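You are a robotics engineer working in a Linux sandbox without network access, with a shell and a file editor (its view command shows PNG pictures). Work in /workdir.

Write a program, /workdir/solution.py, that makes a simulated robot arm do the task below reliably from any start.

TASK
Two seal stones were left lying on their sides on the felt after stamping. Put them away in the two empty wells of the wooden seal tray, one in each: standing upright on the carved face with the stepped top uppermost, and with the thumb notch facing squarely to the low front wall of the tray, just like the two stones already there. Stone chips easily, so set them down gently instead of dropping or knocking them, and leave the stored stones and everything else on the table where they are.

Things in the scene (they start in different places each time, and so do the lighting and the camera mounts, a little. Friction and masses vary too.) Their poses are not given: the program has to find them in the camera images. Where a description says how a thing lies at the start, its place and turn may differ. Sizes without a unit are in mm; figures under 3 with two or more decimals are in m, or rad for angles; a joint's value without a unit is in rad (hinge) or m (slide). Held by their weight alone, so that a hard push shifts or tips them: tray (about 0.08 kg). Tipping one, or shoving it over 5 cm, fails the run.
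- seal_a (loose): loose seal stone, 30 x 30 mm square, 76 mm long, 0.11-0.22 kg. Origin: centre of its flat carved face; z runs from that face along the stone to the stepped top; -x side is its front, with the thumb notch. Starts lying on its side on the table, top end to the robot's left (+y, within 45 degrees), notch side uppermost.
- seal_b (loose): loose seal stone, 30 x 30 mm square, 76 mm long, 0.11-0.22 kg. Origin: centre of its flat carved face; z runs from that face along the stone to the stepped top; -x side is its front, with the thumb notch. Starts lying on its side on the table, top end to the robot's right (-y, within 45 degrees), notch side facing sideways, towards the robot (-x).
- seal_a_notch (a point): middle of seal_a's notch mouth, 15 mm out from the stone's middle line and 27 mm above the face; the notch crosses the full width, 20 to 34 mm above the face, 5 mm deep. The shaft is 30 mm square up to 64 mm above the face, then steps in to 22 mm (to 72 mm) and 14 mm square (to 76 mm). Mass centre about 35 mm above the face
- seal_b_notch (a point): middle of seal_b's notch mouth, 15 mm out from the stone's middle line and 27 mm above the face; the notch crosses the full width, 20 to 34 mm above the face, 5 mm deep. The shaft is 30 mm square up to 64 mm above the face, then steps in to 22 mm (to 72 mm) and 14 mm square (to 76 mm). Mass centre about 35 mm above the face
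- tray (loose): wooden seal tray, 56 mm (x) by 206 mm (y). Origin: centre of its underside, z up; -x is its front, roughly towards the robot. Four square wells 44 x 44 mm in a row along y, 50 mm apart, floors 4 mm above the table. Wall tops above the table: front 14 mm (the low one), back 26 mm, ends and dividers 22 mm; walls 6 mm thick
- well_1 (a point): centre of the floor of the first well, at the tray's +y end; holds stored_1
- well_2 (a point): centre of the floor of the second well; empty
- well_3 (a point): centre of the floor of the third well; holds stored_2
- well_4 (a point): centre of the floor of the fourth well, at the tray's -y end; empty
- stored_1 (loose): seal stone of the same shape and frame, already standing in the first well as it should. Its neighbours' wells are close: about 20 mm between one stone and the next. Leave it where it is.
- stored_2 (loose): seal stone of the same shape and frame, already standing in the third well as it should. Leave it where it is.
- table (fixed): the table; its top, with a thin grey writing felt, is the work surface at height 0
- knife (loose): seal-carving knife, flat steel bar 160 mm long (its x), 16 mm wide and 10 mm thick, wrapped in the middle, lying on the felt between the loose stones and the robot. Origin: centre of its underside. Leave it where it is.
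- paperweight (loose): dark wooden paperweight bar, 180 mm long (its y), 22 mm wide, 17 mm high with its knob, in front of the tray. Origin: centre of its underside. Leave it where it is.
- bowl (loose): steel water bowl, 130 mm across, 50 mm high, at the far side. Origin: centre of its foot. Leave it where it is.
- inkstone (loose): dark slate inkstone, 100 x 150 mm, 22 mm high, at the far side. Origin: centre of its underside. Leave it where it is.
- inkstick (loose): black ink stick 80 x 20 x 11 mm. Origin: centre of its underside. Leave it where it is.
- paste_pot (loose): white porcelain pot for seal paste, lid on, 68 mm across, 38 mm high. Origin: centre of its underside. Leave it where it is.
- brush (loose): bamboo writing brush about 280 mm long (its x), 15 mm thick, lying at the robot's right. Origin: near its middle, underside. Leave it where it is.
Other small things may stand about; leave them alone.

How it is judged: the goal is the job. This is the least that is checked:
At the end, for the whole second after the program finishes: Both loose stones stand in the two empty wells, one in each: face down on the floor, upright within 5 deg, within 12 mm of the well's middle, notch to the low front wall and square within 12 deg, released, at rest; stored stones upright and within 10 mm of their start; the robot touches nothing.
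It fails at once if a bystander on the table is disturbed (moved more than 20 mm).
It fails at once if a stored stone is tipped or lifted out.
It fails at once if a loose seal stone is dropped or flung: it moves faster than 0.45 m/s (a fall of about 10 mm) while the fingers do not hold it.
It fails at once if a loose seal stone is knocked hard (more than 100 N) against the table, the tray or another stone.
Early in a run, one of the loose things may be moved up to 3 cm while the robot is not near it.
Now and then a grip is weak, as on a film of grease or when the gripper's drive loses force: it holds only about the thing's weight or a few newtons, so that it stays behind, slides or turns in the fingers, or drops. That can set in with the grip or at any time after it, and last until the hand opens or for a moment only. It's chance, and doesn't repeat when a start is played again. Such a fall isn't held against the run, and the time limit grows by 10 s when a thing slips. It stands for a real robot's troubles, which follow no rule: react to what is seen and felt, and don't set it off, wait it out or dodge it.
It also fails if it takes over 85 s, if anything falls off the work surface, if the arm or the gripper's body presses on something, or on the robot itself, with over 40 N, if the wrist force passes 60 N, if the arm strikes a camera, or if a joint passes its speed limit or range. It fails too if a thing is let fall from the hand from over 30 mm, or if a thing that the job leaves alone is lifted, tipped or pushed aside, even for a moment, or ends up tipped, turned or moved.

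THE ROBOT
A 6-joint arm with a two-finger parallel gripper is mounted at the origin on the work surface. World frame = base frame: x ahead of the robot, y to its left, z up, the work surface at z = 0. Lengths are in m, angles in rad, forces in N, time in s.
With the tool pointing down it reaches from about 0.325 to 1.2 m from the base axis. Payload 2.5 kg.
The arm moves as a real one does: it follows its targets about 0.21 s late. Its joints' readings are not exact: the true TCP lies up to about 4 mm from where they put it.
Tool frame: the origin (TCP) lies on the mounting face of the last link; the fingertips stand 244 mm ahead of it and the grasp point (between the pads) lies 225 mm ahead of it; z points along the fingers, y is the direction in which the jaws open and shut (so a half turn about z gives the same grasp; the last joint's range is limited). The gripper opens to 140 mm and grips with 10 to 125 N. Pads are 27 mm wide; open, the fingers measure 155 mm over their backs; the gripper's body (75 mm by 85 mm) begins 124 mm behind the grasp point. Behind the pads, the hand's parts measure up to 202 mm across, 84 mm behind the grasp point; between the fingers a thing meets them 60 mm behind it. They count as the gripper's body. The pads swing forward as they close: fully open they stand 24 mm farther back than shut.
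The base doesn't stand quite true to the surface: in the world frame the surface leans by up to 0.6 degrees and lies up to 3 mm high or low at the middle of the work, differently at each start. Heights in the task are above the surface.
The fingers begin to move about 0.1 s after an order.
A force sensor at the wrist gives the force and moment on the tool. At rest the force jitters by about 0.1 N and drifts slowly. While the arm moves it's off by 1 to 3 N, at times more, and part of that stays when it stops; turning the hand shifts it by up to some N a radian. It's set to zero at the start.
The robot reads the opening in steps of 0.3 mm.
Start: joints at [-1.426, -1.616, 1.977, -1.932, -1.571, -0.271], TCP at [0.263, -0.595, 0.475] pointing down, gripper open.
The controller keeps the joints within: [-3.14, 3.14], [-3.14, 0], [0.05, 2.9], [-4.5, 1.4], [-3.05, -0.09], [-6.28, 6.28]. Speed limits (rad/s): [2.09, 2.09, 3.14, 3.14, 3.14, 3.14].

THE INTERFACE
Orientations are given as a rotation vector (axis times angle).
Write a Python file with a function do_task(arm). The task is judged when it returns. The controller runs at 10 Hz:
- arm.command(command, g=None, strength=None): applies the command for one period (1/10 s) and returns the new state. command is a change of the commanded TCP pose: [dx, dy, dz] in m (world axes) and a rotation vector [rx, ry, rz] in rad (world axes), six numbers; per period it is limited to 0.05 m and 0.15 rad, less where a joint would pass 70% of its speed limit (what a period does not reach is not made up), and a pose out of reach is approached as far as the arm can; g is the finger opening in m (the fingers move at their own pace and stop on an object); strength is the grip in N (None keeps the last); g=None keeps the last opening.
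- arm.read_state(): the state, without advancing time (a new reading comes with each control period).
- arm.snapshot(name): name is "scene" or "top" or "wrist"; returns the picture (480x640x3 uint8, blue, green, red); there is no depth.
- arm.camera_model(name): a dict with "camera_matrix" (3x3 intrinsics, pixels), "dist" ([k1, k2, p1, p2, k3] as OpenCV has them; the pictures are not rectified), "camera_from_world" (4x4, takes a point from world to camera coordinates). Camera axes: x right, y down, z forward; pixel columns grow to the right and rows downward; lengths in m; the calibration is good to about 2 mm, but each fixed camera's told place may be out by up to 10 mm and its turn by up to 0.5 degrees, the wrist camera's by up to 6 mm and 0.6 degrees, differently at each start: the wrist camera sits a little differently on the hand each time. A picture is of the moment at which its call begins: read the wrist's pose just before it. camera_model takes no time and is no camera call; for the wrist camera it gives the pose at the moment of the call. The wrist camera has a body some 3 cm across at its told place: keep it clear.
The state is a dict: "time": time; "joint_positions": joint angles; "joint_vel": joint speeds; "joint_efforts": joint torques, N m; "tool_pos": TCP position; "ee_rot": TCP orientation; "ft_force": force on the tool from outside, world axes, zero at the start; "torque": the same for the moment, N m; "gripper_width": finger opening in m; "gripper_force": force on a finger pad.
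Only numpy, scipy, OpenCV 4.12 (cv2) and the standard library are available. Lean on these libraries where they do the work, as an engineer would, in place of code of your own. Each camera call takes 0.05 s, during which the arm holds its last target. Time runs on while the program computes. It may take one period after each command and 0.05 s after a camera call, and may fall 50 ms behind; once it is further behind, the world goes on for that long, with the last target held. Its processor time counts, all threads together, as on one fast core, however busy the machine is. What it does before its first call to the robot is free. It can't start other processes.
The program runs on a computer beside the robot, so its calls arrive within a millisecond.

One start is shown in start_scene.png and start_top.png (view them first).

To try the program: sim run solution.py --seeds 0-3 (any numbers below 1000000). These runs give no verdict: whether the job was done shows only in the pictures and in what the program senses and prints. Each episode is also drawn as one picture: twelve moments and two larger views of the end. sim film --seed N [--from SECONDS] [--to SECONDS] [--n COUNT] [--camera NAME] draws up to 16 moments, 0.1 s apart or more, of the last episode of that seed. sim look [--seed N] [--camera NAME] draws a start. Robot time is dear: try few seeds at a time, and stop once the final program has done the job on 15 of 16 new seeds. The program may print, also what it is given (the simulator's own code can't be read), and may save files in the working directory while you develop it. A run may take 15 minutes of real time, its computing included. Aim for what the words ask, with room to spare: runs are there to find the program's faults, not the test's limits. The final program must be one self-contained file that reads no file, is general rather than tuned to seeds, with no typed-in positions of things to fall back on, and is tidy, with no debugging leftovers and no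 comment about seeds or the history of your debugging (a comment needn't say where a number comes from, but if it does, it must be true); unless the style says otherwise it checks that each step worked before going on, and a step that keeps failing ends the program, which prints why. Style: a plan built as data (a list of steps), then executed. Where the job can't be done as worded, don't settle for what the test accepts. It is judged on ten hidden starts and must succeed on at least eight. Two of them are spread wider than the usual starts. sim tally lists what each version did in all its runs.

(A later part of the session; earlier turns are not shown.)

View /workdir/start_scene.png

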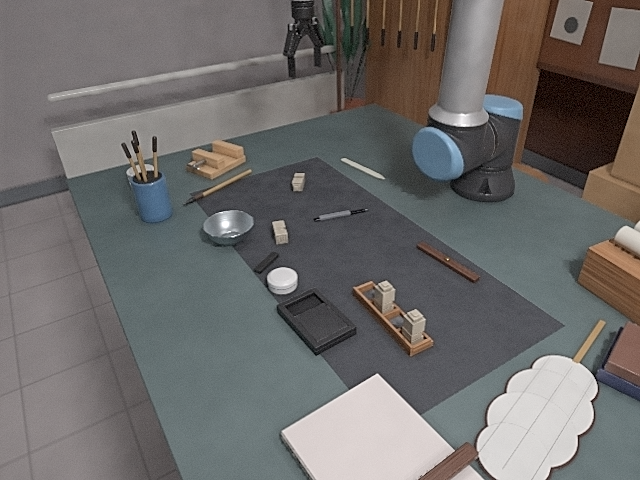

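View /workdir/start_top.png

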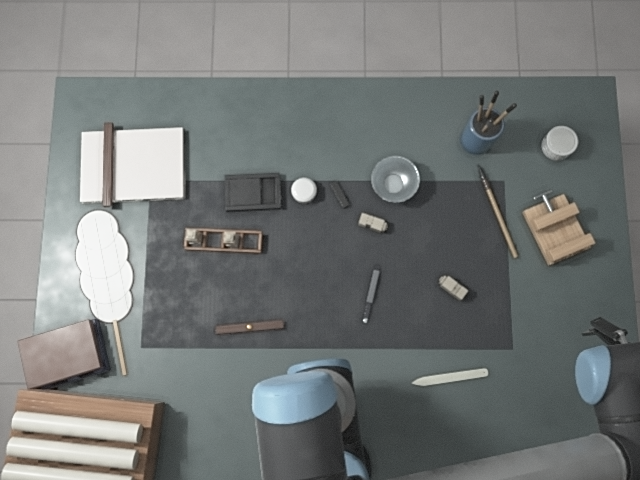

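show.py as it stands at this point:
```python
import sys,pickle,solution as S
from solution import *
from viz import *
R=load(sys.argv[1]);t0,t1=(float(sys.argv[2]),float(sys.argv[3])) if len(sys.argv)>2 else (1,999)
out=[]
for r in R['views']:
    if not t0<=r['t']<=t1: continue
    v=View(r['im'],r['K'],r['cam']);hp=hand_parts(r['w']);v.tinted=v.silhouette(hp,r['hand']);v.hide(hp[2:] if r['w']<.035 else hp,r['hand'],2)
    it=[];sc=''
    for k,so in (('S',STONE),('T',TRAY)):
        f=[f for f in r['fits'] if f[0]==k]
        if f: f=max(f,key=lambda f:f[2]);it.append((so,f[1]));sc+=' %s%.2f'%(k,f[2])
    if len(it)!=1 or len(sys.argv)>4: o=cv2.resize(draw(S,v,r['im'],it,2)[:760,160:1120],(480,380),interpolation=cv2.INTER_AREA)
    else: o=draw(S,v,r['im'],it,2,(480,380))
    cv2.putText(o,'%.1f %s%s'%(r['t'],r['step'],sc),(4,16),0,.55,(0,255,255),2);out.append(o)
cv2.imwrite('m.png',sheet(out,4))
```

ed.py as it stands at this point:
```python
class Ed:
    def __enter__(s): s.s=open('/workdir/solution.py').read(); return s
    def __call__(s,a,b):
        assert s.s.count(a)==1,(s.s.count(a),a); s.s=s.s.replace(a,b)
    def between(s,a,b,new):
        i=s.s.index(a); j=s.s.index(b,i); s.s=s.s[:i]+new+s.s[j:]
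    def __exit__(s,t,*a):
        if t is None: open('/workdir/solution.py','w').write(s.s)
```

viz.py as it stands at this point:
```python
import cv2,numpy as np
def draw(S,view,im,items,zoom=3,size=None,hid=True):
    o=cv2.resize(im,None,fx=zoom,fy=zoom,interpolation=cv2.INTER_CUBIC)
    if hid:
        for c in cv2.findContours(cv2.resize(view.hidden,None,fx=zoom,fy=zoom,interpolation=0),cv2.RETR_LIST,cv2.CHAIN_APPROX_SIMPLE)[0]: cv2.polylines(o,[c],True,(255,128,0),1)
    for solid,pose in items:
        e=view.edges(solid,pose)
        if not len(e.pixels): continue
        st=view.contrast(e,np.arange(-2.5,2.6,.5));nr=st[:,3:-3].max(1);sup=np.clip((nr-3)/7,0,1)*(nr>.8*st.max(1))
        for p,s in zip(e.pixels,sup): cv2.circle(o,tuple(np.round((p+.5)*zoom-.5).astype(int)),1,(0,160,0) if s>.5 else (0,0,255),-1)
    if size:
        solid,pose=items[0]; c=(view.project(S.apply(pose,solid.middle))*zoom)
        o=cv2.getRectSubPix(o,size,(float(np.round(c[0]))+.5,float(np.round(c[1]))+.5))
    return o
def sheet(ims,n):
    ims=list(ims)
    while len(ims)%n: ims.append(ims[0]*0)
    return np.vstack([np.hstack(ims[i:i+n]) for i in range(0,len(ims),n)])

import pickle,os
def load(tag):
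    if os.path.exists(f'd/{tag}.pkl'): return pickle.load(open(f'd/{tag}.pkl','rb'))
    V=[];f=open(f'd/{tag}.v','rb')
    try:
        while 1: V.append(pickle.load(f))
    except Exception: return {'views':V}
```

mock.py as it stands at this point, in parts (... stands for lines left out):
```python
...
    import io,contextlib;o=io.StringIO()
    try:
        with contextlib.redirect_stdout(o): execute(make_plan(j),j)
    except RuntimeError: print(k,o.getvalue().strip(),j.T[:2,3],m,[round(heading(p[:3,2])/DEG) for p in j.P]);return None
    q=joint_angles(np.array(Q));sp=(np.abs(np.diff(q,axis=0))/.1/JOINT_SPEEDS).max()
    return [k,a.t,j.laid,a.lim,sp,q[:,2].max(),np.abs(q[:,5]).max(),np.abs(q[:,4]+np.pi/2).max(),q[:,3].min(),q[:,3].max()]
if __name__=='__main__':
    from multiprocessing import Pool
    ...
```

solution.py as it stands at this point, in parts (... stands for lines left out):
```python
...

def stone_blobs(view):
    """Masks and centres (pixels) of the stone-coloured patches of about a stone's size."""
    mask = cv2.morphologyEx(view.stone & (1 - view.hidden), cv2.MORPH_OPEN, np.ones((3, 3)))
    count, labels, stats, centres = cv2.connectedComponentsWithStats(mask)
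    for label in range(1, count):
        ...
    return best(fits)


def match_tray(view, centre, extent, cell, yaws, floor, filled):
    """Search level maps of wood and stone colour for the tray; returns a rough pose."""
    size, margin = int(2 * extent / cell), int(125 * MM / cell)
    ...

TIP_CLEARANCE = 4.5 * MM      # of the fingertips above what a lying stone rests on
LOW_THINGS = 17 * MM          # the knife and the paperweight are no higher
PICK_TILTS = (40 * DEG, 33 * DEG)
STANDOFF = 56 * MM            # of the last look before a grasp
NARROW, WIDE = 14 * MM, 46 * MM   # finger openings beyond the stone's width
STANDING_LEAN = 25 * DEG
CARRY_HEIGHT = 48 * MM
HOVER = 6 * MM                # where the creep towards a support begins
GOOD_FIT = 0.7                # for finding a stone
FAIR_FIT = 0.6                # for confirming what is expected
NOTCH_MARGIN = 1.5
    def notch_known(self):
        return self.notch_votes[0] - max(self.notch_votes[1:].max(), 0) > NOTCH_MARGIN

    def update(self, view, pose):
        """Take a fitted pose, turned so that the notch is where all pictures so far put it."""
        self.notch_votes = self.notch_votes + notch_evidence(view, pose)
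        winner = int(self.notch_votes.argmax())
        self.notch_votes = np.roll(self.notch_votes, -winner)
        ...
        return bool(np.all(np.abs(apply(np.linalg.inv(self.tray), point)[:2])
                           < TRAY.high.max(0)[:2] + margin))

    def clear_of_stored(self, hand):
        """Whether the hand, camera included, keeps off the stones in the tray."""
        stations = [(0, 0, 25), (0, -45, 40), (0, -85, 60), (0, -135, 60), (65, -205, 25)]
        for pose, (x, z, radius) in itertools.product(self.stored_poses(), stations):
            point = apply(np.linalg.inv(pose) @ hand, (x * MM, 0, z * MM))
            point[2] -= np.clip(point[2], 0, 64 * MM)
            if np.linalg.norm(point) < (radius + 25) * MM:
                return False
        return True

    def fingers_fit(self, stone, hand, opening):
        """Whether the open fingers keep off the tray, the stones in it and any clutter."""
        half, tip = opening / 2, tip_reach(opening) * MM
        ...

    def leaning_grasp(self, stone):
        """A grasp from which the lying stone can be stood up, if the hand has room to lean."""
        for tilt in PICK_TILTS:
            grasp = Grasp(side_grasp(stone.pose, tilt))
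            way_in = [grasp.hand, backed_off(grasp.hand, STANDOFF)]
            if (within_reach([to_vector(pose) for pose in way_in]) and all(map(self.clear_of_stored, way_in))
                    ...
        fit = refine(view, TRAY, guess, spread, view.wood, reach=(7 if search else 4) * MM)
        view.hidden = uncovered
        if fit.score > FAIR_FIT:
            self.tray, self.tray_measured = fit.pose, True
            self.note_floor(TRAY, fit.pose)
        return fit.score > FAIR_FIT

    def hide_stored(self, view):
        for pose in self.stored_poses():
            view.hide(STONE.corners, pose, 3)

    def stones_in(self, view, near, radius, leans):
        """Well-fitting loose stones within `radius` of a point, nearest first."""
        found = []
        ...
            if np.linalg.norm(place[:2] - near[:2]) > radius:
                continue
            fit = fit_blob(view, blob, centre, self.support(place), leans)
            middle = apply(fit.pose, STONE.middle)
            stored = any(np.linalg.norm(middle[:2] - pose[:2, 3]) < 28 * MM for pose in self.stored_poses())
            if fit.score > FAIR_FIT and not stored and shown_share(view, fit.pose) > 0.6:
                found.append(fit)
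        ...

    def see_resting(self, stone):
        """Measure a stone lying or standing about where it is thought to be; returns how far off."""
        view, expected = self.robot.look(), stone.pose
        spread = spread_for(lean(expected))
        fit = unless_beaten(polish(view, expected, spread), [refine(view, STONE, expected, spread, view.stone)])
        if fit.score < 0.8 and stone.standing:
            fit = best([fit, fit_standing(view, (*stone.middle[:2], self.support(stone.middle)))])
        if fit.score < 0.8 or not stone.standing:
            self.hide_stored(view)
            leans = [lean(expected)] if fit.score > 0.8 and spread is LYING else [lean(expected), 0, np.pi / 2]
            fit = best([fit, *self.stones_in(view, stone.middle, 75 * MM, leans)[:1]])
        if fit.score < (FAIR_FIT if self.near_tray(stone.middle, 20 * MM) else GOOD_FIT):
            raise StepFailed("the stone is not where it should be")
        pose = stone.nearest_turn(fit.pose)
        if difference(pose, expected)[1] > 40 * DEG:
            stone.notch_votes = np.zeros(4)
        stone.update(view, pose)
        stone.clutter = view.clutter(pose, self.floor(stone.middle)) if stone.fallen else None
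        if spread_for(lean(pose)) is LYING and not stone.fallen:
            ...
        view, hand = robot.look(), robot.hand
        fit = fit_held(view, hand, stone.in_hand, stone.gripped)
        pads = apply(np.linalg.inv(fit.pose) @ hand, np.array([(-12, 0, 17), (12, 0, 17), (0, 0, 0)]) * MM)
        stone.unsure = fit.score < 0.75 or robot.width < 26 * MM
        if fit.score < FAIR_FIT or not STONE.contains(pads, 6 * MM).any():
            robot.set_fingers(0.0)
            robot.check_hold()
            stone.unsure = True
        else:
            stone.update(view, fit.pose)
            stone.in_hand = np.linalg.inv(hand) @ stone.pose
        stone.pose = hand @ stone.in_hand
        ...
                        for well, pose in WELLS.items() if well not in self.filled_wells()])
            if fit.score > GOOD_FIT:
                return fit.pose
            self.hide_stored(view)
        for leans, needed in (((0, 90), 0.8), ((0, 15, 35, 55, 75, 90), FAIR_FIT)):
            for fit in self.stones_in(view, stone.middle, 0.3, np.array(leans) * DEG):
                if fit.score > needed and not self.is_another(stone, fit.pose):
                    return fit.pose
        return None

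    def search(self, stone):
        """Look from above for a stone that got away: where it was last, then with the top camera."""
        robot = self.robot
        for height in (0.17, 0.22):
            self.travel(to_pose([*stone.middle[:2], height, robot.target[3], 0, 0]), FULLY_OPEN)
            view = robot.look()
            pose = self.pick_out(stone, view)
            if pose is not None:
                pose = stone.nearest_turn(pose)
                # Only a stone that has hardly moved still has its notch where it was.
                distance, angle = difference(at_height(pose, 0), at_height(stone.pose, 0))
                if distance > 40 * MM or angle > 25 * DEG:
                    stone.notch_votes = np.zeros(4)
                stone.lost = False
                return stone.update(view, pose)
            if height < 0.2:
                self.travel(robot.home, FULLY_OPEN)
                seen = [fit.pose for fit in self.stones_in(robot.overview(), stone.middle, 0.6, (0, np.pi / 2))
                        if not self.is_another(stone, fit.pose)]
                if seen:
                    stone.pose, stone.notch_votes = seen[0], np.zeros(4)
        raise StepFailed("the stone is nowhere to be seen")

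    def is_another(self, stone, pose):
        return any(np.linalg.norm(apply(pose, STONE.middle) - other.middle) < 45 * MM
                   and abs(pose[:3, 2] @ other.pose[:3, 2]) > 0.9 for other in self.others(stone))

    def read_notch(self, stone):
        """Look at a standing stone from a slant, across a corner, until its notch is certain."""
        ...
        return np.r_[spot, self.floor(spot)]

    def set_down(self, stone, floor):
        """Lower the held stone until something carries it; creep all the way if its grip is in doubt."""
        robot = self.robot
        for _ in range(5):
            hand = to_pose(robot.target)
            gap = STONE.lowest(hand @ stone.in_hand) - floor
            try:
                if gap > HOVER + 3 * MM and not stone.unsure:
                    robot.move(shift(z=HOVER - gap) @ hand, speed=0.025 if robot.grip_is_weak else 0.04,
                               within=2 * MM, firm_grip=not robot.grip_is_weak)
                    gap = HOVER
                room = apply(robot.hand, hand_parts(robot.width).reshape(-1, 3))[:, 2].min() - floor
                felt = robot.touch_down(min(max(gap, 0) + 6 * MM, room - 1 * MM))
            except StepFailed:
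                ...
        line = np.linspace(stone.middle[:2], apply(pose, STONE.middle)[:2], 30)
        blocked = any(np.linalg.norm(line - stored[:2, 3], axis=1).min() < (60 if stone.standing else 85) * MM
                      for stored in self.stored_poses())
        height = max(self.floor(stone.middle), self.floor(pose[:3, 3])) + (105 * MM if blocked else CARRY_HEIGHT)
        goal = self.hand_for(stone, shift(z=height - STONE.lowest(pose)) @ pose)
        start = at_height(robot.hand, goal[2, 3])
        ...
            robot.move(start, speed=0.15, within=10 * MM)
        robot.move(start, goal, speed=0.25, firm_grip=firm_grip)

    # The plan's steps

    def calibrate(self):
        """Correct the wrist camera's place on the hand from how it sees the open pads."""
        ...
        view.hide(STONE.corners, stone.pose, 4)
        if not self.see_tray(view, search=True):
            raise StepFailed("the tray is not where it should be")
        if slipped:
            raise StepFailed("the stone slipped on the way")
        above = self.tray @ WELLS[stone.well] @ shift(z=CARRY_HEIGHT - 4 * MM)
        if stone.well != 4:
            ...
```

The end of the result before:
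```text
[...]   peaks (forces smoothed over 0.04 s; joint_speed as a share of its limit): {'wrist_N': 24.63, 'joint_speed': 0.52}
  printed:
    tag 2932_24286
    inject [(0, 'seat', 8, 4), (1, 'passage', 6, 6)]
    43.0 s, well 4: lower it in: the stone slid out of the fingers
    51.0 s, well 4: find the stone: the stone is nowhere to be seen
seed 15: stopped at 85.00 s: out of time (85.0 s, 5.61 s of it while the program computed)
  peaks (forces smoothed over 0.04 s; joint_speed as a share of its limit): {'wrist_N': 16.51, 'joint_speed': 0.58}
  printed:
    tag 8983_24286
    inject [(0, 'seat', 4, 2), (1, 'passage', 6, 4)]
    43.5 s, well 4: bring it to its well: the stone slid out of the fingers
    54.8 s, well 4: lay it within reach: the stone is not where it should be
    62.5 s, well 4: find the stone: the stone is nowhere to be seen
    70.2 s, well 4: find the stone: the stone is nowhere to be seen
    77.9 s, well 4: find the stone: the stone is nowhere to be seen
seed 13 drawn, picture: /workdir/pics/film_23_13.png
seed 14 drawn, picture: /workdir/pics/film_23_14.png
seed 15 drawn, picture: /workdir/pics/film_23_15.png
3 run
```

```bash
cd /workdir; for t in 2226_24286 2932_24286 8983_24286; do echo == $t; grep -A7 -m1 INJECT d/$t.txt | cut -c1-110; echo ...; tac d/$t.txt | sed '/INJECT/q' | tac | cut -c1-110 | grep -v "^ *[0-9.]* \(take\|find\|recover\)$" | head -42; done; python3 show.py 2226_24286 49 66 x; cp m.png a.png; python3 show.py 2932_24286 42 60 x; cp m.png b.png;  python3 show.py 8983_24286 43 63 x; python3 -c "
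import cv2,numpy as np;cv2.imwrite('m.png',np.vstack([cv2.imread(f)[:760] for f in ('a.png','b.png','m.png')]))"
```

View /workdir/m.png

```text
== 2226_24286
 28.0 INJECT
 28.6   touch True z 89.6 F [-2.2  0.2  0.3  0.  13.3 25.8] low [37.1]
 28.9 check_seated
 30.0   tray [457.5 394.9  -2.8] [-9.3 -0.  -0. ] sc 0.89 True
 30.0   SEATED [-1.5  6.6  0.7] [-1.5  0.1  0. ] sc 0.79
 30.0 find
 32.6   rest [ 486.9 -231.3   12. ] lean 90.0 low -2.9 sc 0.96 d 23.3 a 1.9 [ 2.   0.  -1.7 -2.7]
 32.6 take
...
 48.5 INJECT
 49.3   FAILED the stone slid out of the fingers
 49.9 search
 50.6   tray [458.  396.5  -0.9] [-9.4 -0.  -0. ] sc 0.78 True
 58.2   tray [456.2 391.1  -2.8] [-9.3  0.2  0. ] sc 0.79 True
 59.4   rest [451.5 329.5  20.3] lean 89.6 low 5.2 sc 0.79 d 1.9 a 2.4 [8.  3.5 0.  4. ]
 59.4 lay_within_reach
 60.2   rest [452.4 330.6  22.6] lean 90.0 low 7.7 sc 0.69 d 2.9 a 0.8 [12.2  4.1  0.   6. ]
 63.4   held [-0.7 -0.4 11.7] pitch -62.2 lean 62.2 low 22.3 sc 0.84 SLIP [9.  2.2 0.  8. ]
 65.7   held [-0.4 -0.5 11.5] pitch -62.0 lean 89.8 low 102.0 sc 0.94 SLIP [10.   7.   0.2  0. ]
 69.8   touch True z 23.1 F [-2.4 -2.  -2.  -0.5  5.6  7.1] low [-2.4]
 71.3   rest [565.  255.8  14.7] lean 90.1 low -0.4 sc 0.86 d 2.3 a 0.3 [12.   5.1 -0.8  0. ]
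 73.8   held [-3.6 -0.4 14.4] pitch -50.0 lean 90.0 low 19.5 sc 0.89  [14.   3.8 -1.9  0. ]
 73.8 stand_up
 75.8   held [-3.6 -0.4 15.1] pitch -49.3 lean 0.4 low 28.8 sc 0.90  [16.   1.5 -3.3  0. ]
 78.8   touch True z 40.9 F [-2.  -2.1 -2.1 -2.   7.1 13.5] low [-4.1]
 79.7 grip_from_above
 82.8   rest [566.4 255.9  34.2] lean 0.1 low -3.8 sc 0.80 d 1.1 a 1.4 [16.   1.5 -3.3  0. ]
 85.4   held [-0.1 -0.2 13.8] pitch 0.1 lean 0.1 low 16.5 sc 0.81  [16.   1.5 -3.3  0. ]
 85.4 bring_to_well
 86.9   held [-0.2 -0.2 14. ] pitch 0.1 lean 0.2 low 43.9 sc 0.85  [16.   1.5 -3.3  0. ]
 86.9   tray [457.6 394.5  -0.5] [-9.3  0.  -0. ] sc 0.73 True
 88.2 seat
 88.2   held [-0.3 -0.2 14.1] pitch 0.1 lean 0.1 low 47.2 sc 0.85  [16.   1.5 -3.3  0. ]
 88.2   tray [457.6 395.3  -1. ] [-9.4  0.  -0. ] sc 0.77 True
 91.6   touch True z 52.6 F [-1.8 -1.9 -2.  -1.9  8.8 15.2] low [0.6]
 91.8 check_seated
 92.9   tray [457.7 395.9  -1.2] [-9.3  0.   0. ] sc 0.80 True
 92.9   SEATED [ 0.5 -0.1  0.1] [-1.2  0.2 -0.3] sc 0.73
 92.9 withdraw
 93.8 end
== 2932_24286
 20.1 INJECT
 20.7   touch True z 86.5 F [-1.9 -0.2 -0.1  0.  13.3 23.4] low [33.9]
 21.0 check_seated
 22.1   tray [622.3 232.8  -4.9] [9.8 0.  0. ] sc 0.94 True
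 22.1   SEATED [-0.1  1.2  0.6] [ 5.1  0.3 -0.1] sc 0.90
 22.1 find
 25.2   rest [ 510.3 -245.9   11.8] lean 90.3 low -3.2 sc 0.89 d 10.2 a 1.7 [8. 2. 0. 2.]
 25.2 take
...
 41.7 INJECT
 42.2 seat
 43.0   FAILED the stone slid out of the fingers
 43.6 search
 44.3   tray [622.4 232.7  -5. ] [ 9.8  0.1 -0. ] sc 0.77 True
 51.0   tray [624.1 232.9  -6.6] [ 9.7 -0.  -0. ] sc 0.83 True
 51.0   FAILED the stone is nowhere to be seen
 51.0   FAILED the stone is nowhere to be seen
 51.9 search
 52.6   tray [624.2 232.3  -5.4] [ 9.7 -0.1  0. ] sc 0.85 True
 53.8   rest [633.9 171.6  28.5] lean 118.4 low 1.8 sc 0.76 d 6.8 a 1.7 [  0.   -3.7 -13.   -3.6]
 53.8 lay_within_reach
 54.6   rest [635.5 170.2  40.6] lean 116.1 low 14.2 sc 0.76 d 11.3 a 2.9 [  0.   -5.7 -15.   -3.6]
 57.8   held [-11.9  -1.9  21.7] pitch -114.8 lean 115.2 low 19.6 sc 0.69 SLIP [  0.   -7.6 -13.9  -1.6]
 60.0   held [-12.1  -1.8  21.6] pitch -114.6 lean 89.8 low 101.4 sc 0.67 SLIP [ 0.4  0.  -5.6 -9.8]
 67.9   touch True z 43.3 F [-2.6 -1.9 -2.2 -2.1 17.1 25.4] low [12.6]
 70.1   rest [513.  106.8  12.5] lean 90.1 low -2.3 sc 0.83 d 23.2 a 4.7 [ 1.8  0.  -3.6 -9. ]
 70.8   rest [512.7 106.8  12.8] lean 90.0 low -2.1 sc 0.79 d 0.2 a 0.4 [  0.4   0.   -1.6 -11.3]
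 73.3   held [-3.7 -0.1 14.4] pitch -50.1 lean 90.1 low 17.7 sc 0.80  [  0.4 -12.9  -0.9   0. ]
 73.3 stand_up
 75.5   held [-3.7  0.2 15.1] pitch -49.4 lean 0.5 low 27.2 sc 0.87  [  2.4 -14.5  -2.5   0. ]
 78.4   touch True z 40.6 F [-2.5 -2.4 -2.5 -2.3 13.8 25. ] low [-4.4]
 79.3 grip_from_above
 82.4   rest [510.3 104.6  33.7] lean 0.3 low -4.3 sc 0.87 d 1.1 a 0.3 [  2.4 -14.5  -2.5   0. ]
 84.8   held [-0.2  0.1 14.1] pitch 0.3 lean 0.7 low 15.6 sc 0.87  [  2.4 -14.5  -2.5   0. ]
 84.8 bring_to_well
== 8983_24286
 20.1 INJECT
 20.7   held [ 8.2  3.9 27.5] pitch -1.9 lean 3.3 low 26.1 sc 0.77 SLIP [ 8.   0.  -5.6 -9.9]
 21.6   touch True z 89.2 F [-1.2 -1.8 -1.5 -1.2  3.3 12.1] low [22.7]
 21.9 check_seated
 22.9   tray [509.4 248.2  -5.2] [-15.9   0.   -0. ] sc 0.92 True
 22.9   SEATED [ 2.   0.9 -0.5] [ 3.1  0.1 -0.2] sc 0.86
 22.9 find
 26.5   rest [ 610.1 -150.5    5. ] lean 90.0 low -9.9 sc 0.86 d 34.8 a 1.0 [8. 2. 0. 2.]
...
 42.7 INJECT
 43.5   FAILED the stone slid out of the fingers
 44.1 search
 44.8   tray [509.7 249.   -5.7] [-15.8  -0.1  -0. ] sc 0.82 True
 52.1   tray [510.6 252.5  -6.9] [-16.    0.1   0. ] sc 0.82 True
 53.7   rest [489.  191.   -2.2] lean 89.8 low -17.2 sc 0.75 d 47.0 a 10.0 [4.5 1.3 0.  2.8]
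 53.7 lay_within_reach
 54.8   FAILED the stone is not where it should be
 54.8   FAILED the stone is not where it should be
 55.6 search
 56.3   tray [511.4 251.3  -6.1] [-16.   0.   0.] sc 0.86 True
 62.5   tray [510.5 252.   -6.9] [-16.    0.1   0. ] sc 0.83 True
 62.5   FAILED the stone is nowhere to be seen
 62.5   FAILED the stone is nowhere to be seen
 63.3 search
 64.0   tray [510.6 251.9  -6.9] [-16.    0.1   0. ] sc 0.78 True
 70.2   tray [510.6 252.4  -7.4] [-16.    0.1   0. ] sc 0.81 True
 70.2   FAILED the stone is nowhere to be seen
 70.2   FAILED the stone is nowhere to be seen
 71.0 search
 71.7   tray [510.6 251.8  -7. ] [-16.    0.1   0. ] sc 0.79 True
 77.9   tray [510.4 252.1  -6.6] [-16.    0.1   0. ] sc 0.81 True
 77.9   FAILED the stone is nowhere to be seen
 77.9   FAILED the stone is nowhere to be seen
 78.7 search
 79.4   tray [510.5 251.6  -6.9] [-16.    0.1   0. ] sc 0.79 True
```

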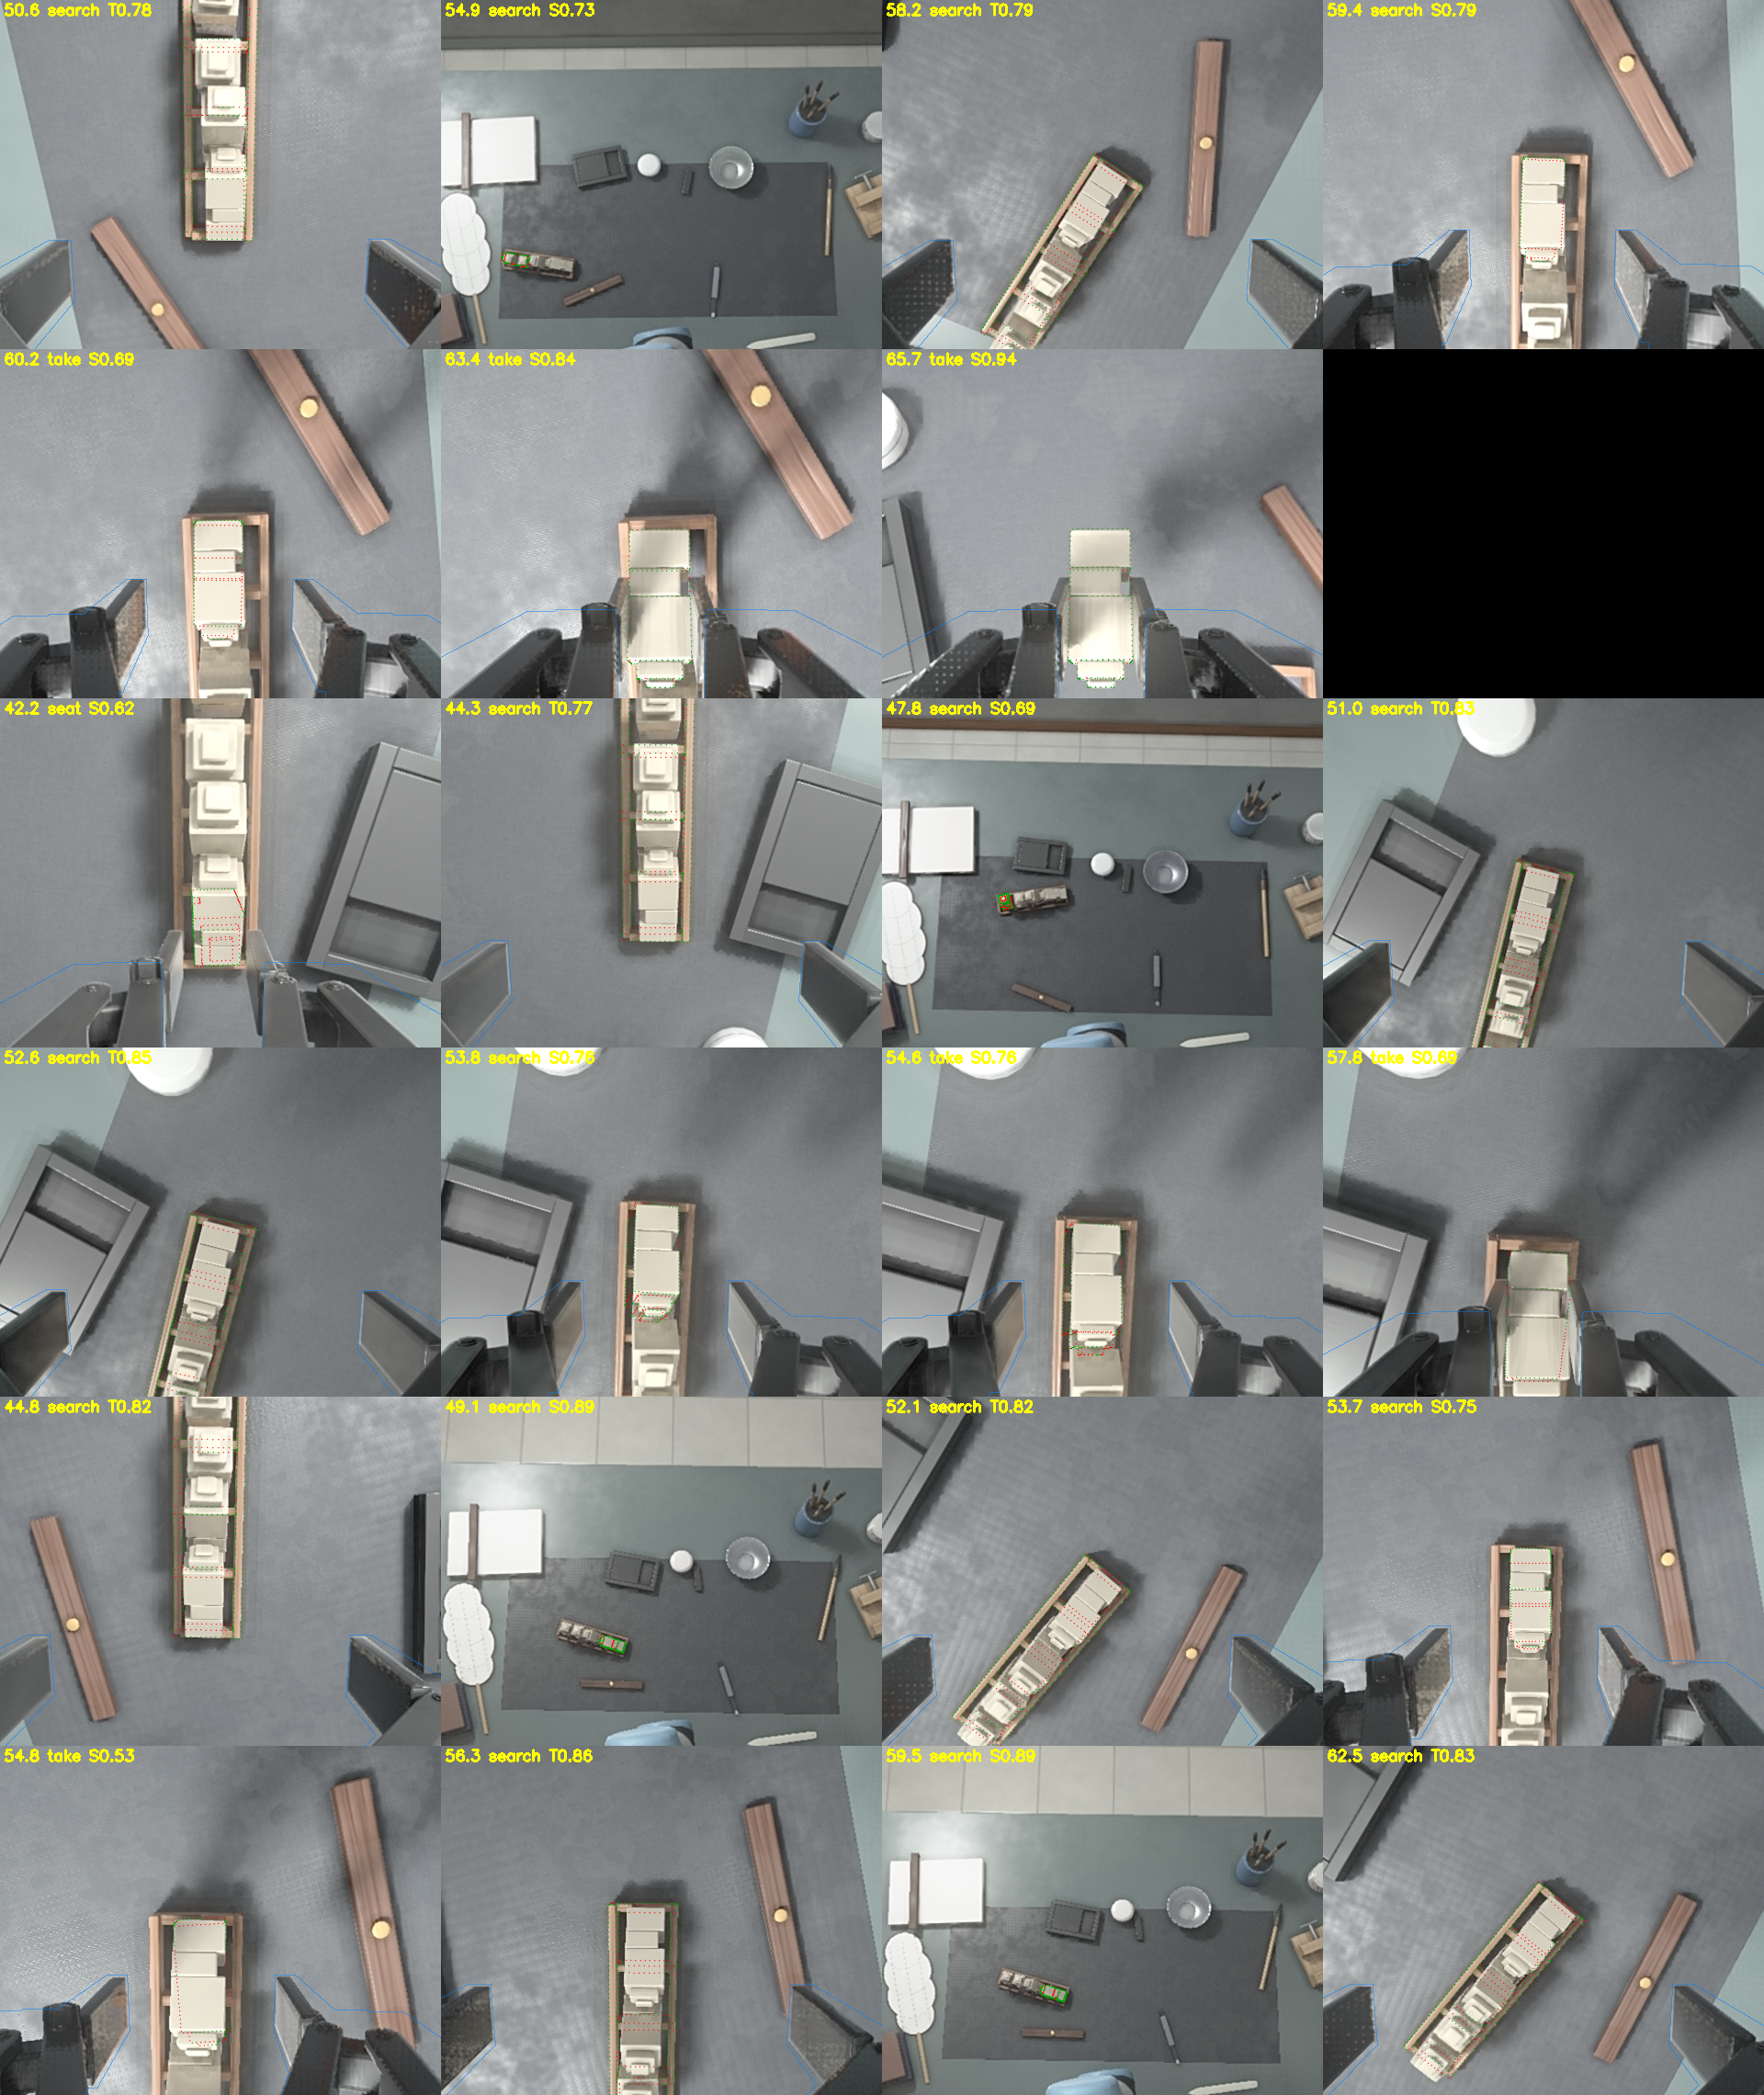

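```bash
cd /workdir; python3 - <<'E'
from ed import Ed
with Ed() as rep:
    rep("def match_tray(",'''def fit_propped(view, rough, floor):
    """Refit a stone that may rest on something: a rough fit gives its place and line, not its lean."""
    steps = np.arange(-9, 9.1, 1.5) * MM
    shifts = np.array(list(itertools.product(steps, steps, [0])))
    centre = view.project(apply(rough, STONE.middle))
    guesses = []
    for end, tilt, lift in itertools.product((0, np.pi), np.arange(14, 106, 8) * DEG, (0, 16 * MM)):
        pose = frame(turn("ZY", (heading(rough[:3, 2]) + end, tilt))) @ frame(position=-STONE.middle)
        pose = frame(position=view.on_plane(centre, floor + lift - STONE.lowest(pose))) @ pose
        guesses.append(scan(view, STONE, pose, shifts))
    ranked = sorted(guesses, key=lambda fit: fit.score)[-6:]
    return best([polish(view, fit.pose @ quarter, PROPPED / 3) for fit in ranked for quarter in QUARTER_TURNS])


def match_tray(''')
    rep("view.stone & (1 - view.hidden), cv2.MORPH_OPEN","view.stone & (1 - (view.hidden | view.tinted)), cv2.MORPH_OPEN")
    rep('''    def hide_stored(self, view):
        for pose in self.stored_poses():
            view.hide(STONE.corners, pose, 3)
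''','''    def mask_stored(self, view):
        """Keep the stones in the tray from being taken for part of a loose one."""
        for pose in self.stored_poses():
            view.tinted |= cv2.dilate(view.silhouette(STONE.corners, pose), np.ones((7, 7)))
''')
    rep.s=rep.s.replace("self.hide_stored(","self.mask_stored(")
    rep("def stones_in(self, view, near, radius, leans):","def stones_in(self, view, near, radius, leans, propped=False):")
    rep('''            middle = apply(fit.pose, STONE.middle)
            stored''','''            if propped and 0.4 < fit.score < 0.9 and lean(fit.pose) > 10 * DEG:
                fit = unless_beaten(fit, [fit_propped(view, fit.pose, self.support(place))])
            middle = apply(fit.pose, STONE.middle)
            stored''')
    rep("            fit = best([fit, *self.stones_in(view, stone.middle, 75 * MM, leans)[:1]])","            fit = best([fit, *self.stones_in(view, stone.middle, 75 * MM, leans, stone.fallen)[:1]])")
    rep('''        view, expected = self.robot.look(), stone.pose
''','''        view, expected = self.robot.look(), stone.pose
        self.mask_stored(view)
''')
    rep('''            self.mask_stored(view)
            leans = [''','''            leans = [''')
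    rep.between("        for leans, needed in (((0, 90), 0.8)","        return None\n\n    def search",'''        for leans, needed in (((0, 90), 0.85), ((0, 20, 45, 70, 90), FAIR_FIT)):
            for fit in self.stones_in(view, stone.middle, 0.3, np.array(leans) * DEG, needed == FAIR_FIT):
                if fit.score > needed and not self.is_another(stone, fit.pose):
                    return fit.pose
''')
    rep.between("    def search(self","    def is_another",'''    def search(self, stone):
        """Look for a stone that got away: from two sides where it was last, then with the top camera."""
        robot = self.robot
        for attempt in ("here", "turned", "elsewhere"):
            yaw = robot.target[3]
            if attempt == "turned":
                yaw -= np.copysign(np.pi / 2, yaw)
            if attempt == "elsewhere":
                self.travel(robot.home, FULLY_OPEN)
                seen = [fit.pose for fit in self.stones_in(robot.overview(), stone.middle, 0.6, (0, np.pi / 2))
                        if not self.is_another(stone, fit.pose)]
                if not seen:
                    break
                stone.pose, stone.notch_votes, yaw = seen[0], np.zeros(4), robot.target[3]
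            self.travel(to_pose([*stone.middle[:2], 0.17, yaw, 0, 0]), FULLY_OPEN)
            pose = self.pick_out(stone, robot.look())
            if pose is not None:
                pose = stone.nearest_turn(pose)
                # Only a stone that has hardly moved still has its notch where it was.
                distance, angle = difference(at_height(pose, 0), at_height(stone.pose, 0))
                if distance > 40 * MM or angle > 25 * DEG:
                    stone.notch_votes = np.zeros(4)
                stone.pose, stone.lost = pose, False
                return
        raise StepFailed("the stone is nowhere to be seen")

''')
    rep('''    def update(self, view, pose):
        """Take a fitted pose, turned so that the notch is where all pictures so far put it."""
        self.notch_votes = self.notch_votes + notch_evidence(view, pose)''','''    def update(self, view, pose, score):
        """Take a fitted pose, turned so that the notch is where the good fits so far put it."""
        if score > SURE_FIT:
            self.notch_votes = self.notch_votes + notch_evidence(view, pose)''')
    rep("stone.update(view, pose)","stone.update(view, pose, fit.score)")
    rep("stone.update(view, fit.pose)","stone.update(view, fit.pose, fit.score)")
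    rep("stone.unsure = fit.score < 0.75 or","stone.unsure = fit.score < SURE_FIT or")
    rep("GOOD_FIT = 0.7 ","SURE_FIT = 0.75               # for reading the notch, or lowering a stone at speed\nGOOD_FIT = 0.7 ")
    rep("            self.tray, self.tray_measured = fit.pose, True\n","            self.tray = fit.pose\n")
    rep('''        if slipped:
            raise StepFailed("the stone slipped on''','''        self.tray_measured = True
        if slipped:
            raise StepFailed("the stone slipped on''')
    rep.between("    def clear_of_stored","    def fingers_fit",'''    def clear_of_stored(self, hand):
        """Whether the hand behind the pads, camera included, keeps off the stones in the tray."""
        links = hand_parts(30 * MM + WIDE)[2:6]
        points = [np.linspace(links[:, :4], links[:, 4:], 6).reshape(-1, 3),
                  np.array(list(itertools.product(range(-40, 41, 20), range(-45, 46, 15), (-124, -150)))) * MM,
                  np.array(list(itertools.product((50, 85), (-20, 0, 20), (-185, -220)))) * MM]
        margin = 8 * MM if self.tray_measured else 22 * MM
        return not any(STONE.contains(apply(np.linalg.inv(pose) @ hand, np.vstack(points)), margin).any()
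                       for pose in self.stored_poses())

''')
    rep("PICK_TILTS = (40 * DEG, 33 * DEG)","SLANTS = (50 * DEG, 57 * DEG)     # between the fingers and the axis of a stone to be stood up")
    rep('''        for tilt in PICK_TILTS:
            grasp = Grasp(side_grasp(stone.pose, tilt))''','''        for slant in SLANTS:
            grasp = Grasp(side_grasp(stone.pose, max(lean(stone.pose) - slant, 0)))''')
    rep('''            try:
                if gap > HOVER + 3 * MM and not stone.unsure:
                    robot.move(shift(z=HOVER - gap) @ hand,''','''            hover = 30 * MM if stone.unsure else HOVER
            try:
                if gap > hover + 3 * MM:
                    robot.move(shift(z=hover - gap) @ hand,''')
    rep("                    gap = HOVER\n","                    gap = hover\n")
    rep("creep all the way if its grip is in doubt","creep farther if its grip is in doubt")
    rep.between("        height = max(self.floor(stone.middle)","\n    # The plan's steps",'''        height = max(self.floor(stone.middle), self.floor(pose[:3, 3])) + CARRY_HEIGHT
        goal = self.hand_for(stone, shift(z=height - STONE.lowest(pose)) @ pose)
        over = shift(z=55 * MM * blocked) @ goal
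        start = at_height(robot.hand, over[2, 3])
        if blocked:
            robot.move(start, speed=0.15, within=10 * MM)
        robot.move(start, over, goal, speed=0.25, firm_grip=firm_grip)
''')
E
cat > t10.py <<'E'
import sys,time,solution as S
from solution import *
from viz import *
np.set_printoptions(precision=1,suppress=True,linewidth=200);out=[]
for tag,t0,t1 in (('2226_24286',50,61),('2932_24286',44,55),('8983_24286',44,57)):
    V=load(tag)['views'];T=[f for r in V for f in r['fits'] if f[0]=='T' and f[2]>.8 and r['t']<t0][-1][1]
    for r in V:
        if not t0<r['t']<t1 or r['cam'][2,3]>1: continue
        v=View(r['im'],r['K'],r['cam']);hp=hand_parts(r['w']);v.tinted=v.silhouette(hp,r['hand']);v.hide(hp,r['hand'],2)
        j=Job.__new__(Job);j.tray=T;j.tray_measured=True;j.stones=[Stone(2,seated=True)];j.floor_points=[T[:3,3]]
        st=Stone(4,T@WELLS[4]@shift(0,-.01,.04));t=time.process_time();P=j.pick_out(st,v);t=time.process_time()-t
        if P is None: print(tag,r['t'],None);continue
        Q=np.linalg.inv(j.tray)@P;st.pose=P;g=j.leaning_grasp(st)
        print(tag,round(r['t'],1),apply(Q,STONE.middle)/MM,'lean %.0f az %.0f low %.1f sc %.2f %.2fs'%(lean(Q)/DEG,heading(Q[:3,2])/DEG,STONE.lowest(Q)/MM,agreement(v,STONE,P,v.stone),t),g is not None)
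        out.append(draw(S,v,r['im'],[(STONE,P)],3,(300,400)))
cv2.imwrite('m.png',sheet(out,6))
E
export OPENBLAS_NUM_THREADS=1; python3 t10.py; python3 t9.py | grep -v "well\|held"; python3 mock.py
```

View /workdir/m.png

```text
2226_24286 50.6 [  5.2 -62.1  23.2] lean 90 az 90 low 8.4 sc 0.87 0.24s False
2226_24286 58.2 [  5.9 -62.2  42.5] lean 62 az 89 low 11.3 sc 0.95 0.90s True
2226_24286 59.4 [  5.5 -61.4  35.8] lean 63 az 89 low 5.3 sc 0.92 0.56s True
2226_24286 60.2 [  5.3 -60.8  33.6] lean 63 az 90 low 3.0 sc 0.92 0.56s True
2932_24286 44.3 [  1.5 -59.7  43.6] lean 58 az 90 low 10.6 sc 0.93 1.39s True
2932_24286 51.0 [  1.7 -63.3  39.5] lean 63 az 90 low 9.1 sc 0.83 0.73s True
2932_24286 52.6 [  1.7 -62.6  37.6] lean 63 az 90 low 7.0 sc 0.82 0.74s True
2932_24286 53.8 [  1.8 -61.4  37.6] lean 63 az 90 low 6.9 sc 0.76 0.88s True
2932_24286 54.6 [  1.8 -61.6  36.8] lean 63 az 90 low 6.3 sc 0.75 0.88s True
8983_24286 44.8 [ -2.1 -60.8  36.5] lean 60 az 89 low 4.8 sc 0.88 0.93s True
8983_24286 52.1 [ -1.7 -63.1  39.2] lean 64 az 90 low 8.9 sc 0.88 0.59s True
8983_24286 53.7 [ -2.3 -61.4  35.9] lean 63 az 90 low 5.4 sc 0.84 0.55s True
8983_24286 54.8 [ -1.4 -58.4  33.4] lean 63 az 90 low 2.7 sc 0.78 0.57s True
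8983_24286 56.3 [ -2.2 -62.3  38.8] lean 62 az 90 low 8.0 sc 0.79 0.54s True
lowscore 2932_23812 77.4417 search 0.4407516075269188
lowscore 2932_23812 78.3583 search 0.5691586754076943
find 7627_23914 72.2833 89.78101682845828 0.8063784201033746 203.0348790225264 90.10684653954351
find 5544_23599 44.3833 0.3707455496677873 0.83944909277932 112.36185669821738 0.08278074137673673
find 5544_23599 47.3833 0.39678754595758536 0.8438437011365691 112.36276366040718 0.18562427677530693
83 [[  0.8    0.81   0.9    0.98   0.99]
 [  0.02   0.07   0.78   4.34 203.03]
 [  0.     0.03   0.17   1.74  90.11]]
300 t laid lim speed q3 q6 q5 q4min q4max
[[29.7   0.    0.87  0.44  2.32  1.73  0.57 -3.82 -1.91]
 [34.1   0.    0.89  0.57  2.6   5.05  0.83 -3.12 -1.51]
 [39.51  1.    0.9   0.58  2.7   5.6   0.87 -2.6  -1.27]
 [44.01  2.    0.9   0.59  2.73  6.    0.87 -2.42 -1.18]
 [46.    2.    0.9   0.59  2.74  6.08  0.9  -2.35 -1.16]] 0.21666666666666667 [299. 218.  16. 244.  93.  33. 164. 164. 213.  72.]
```

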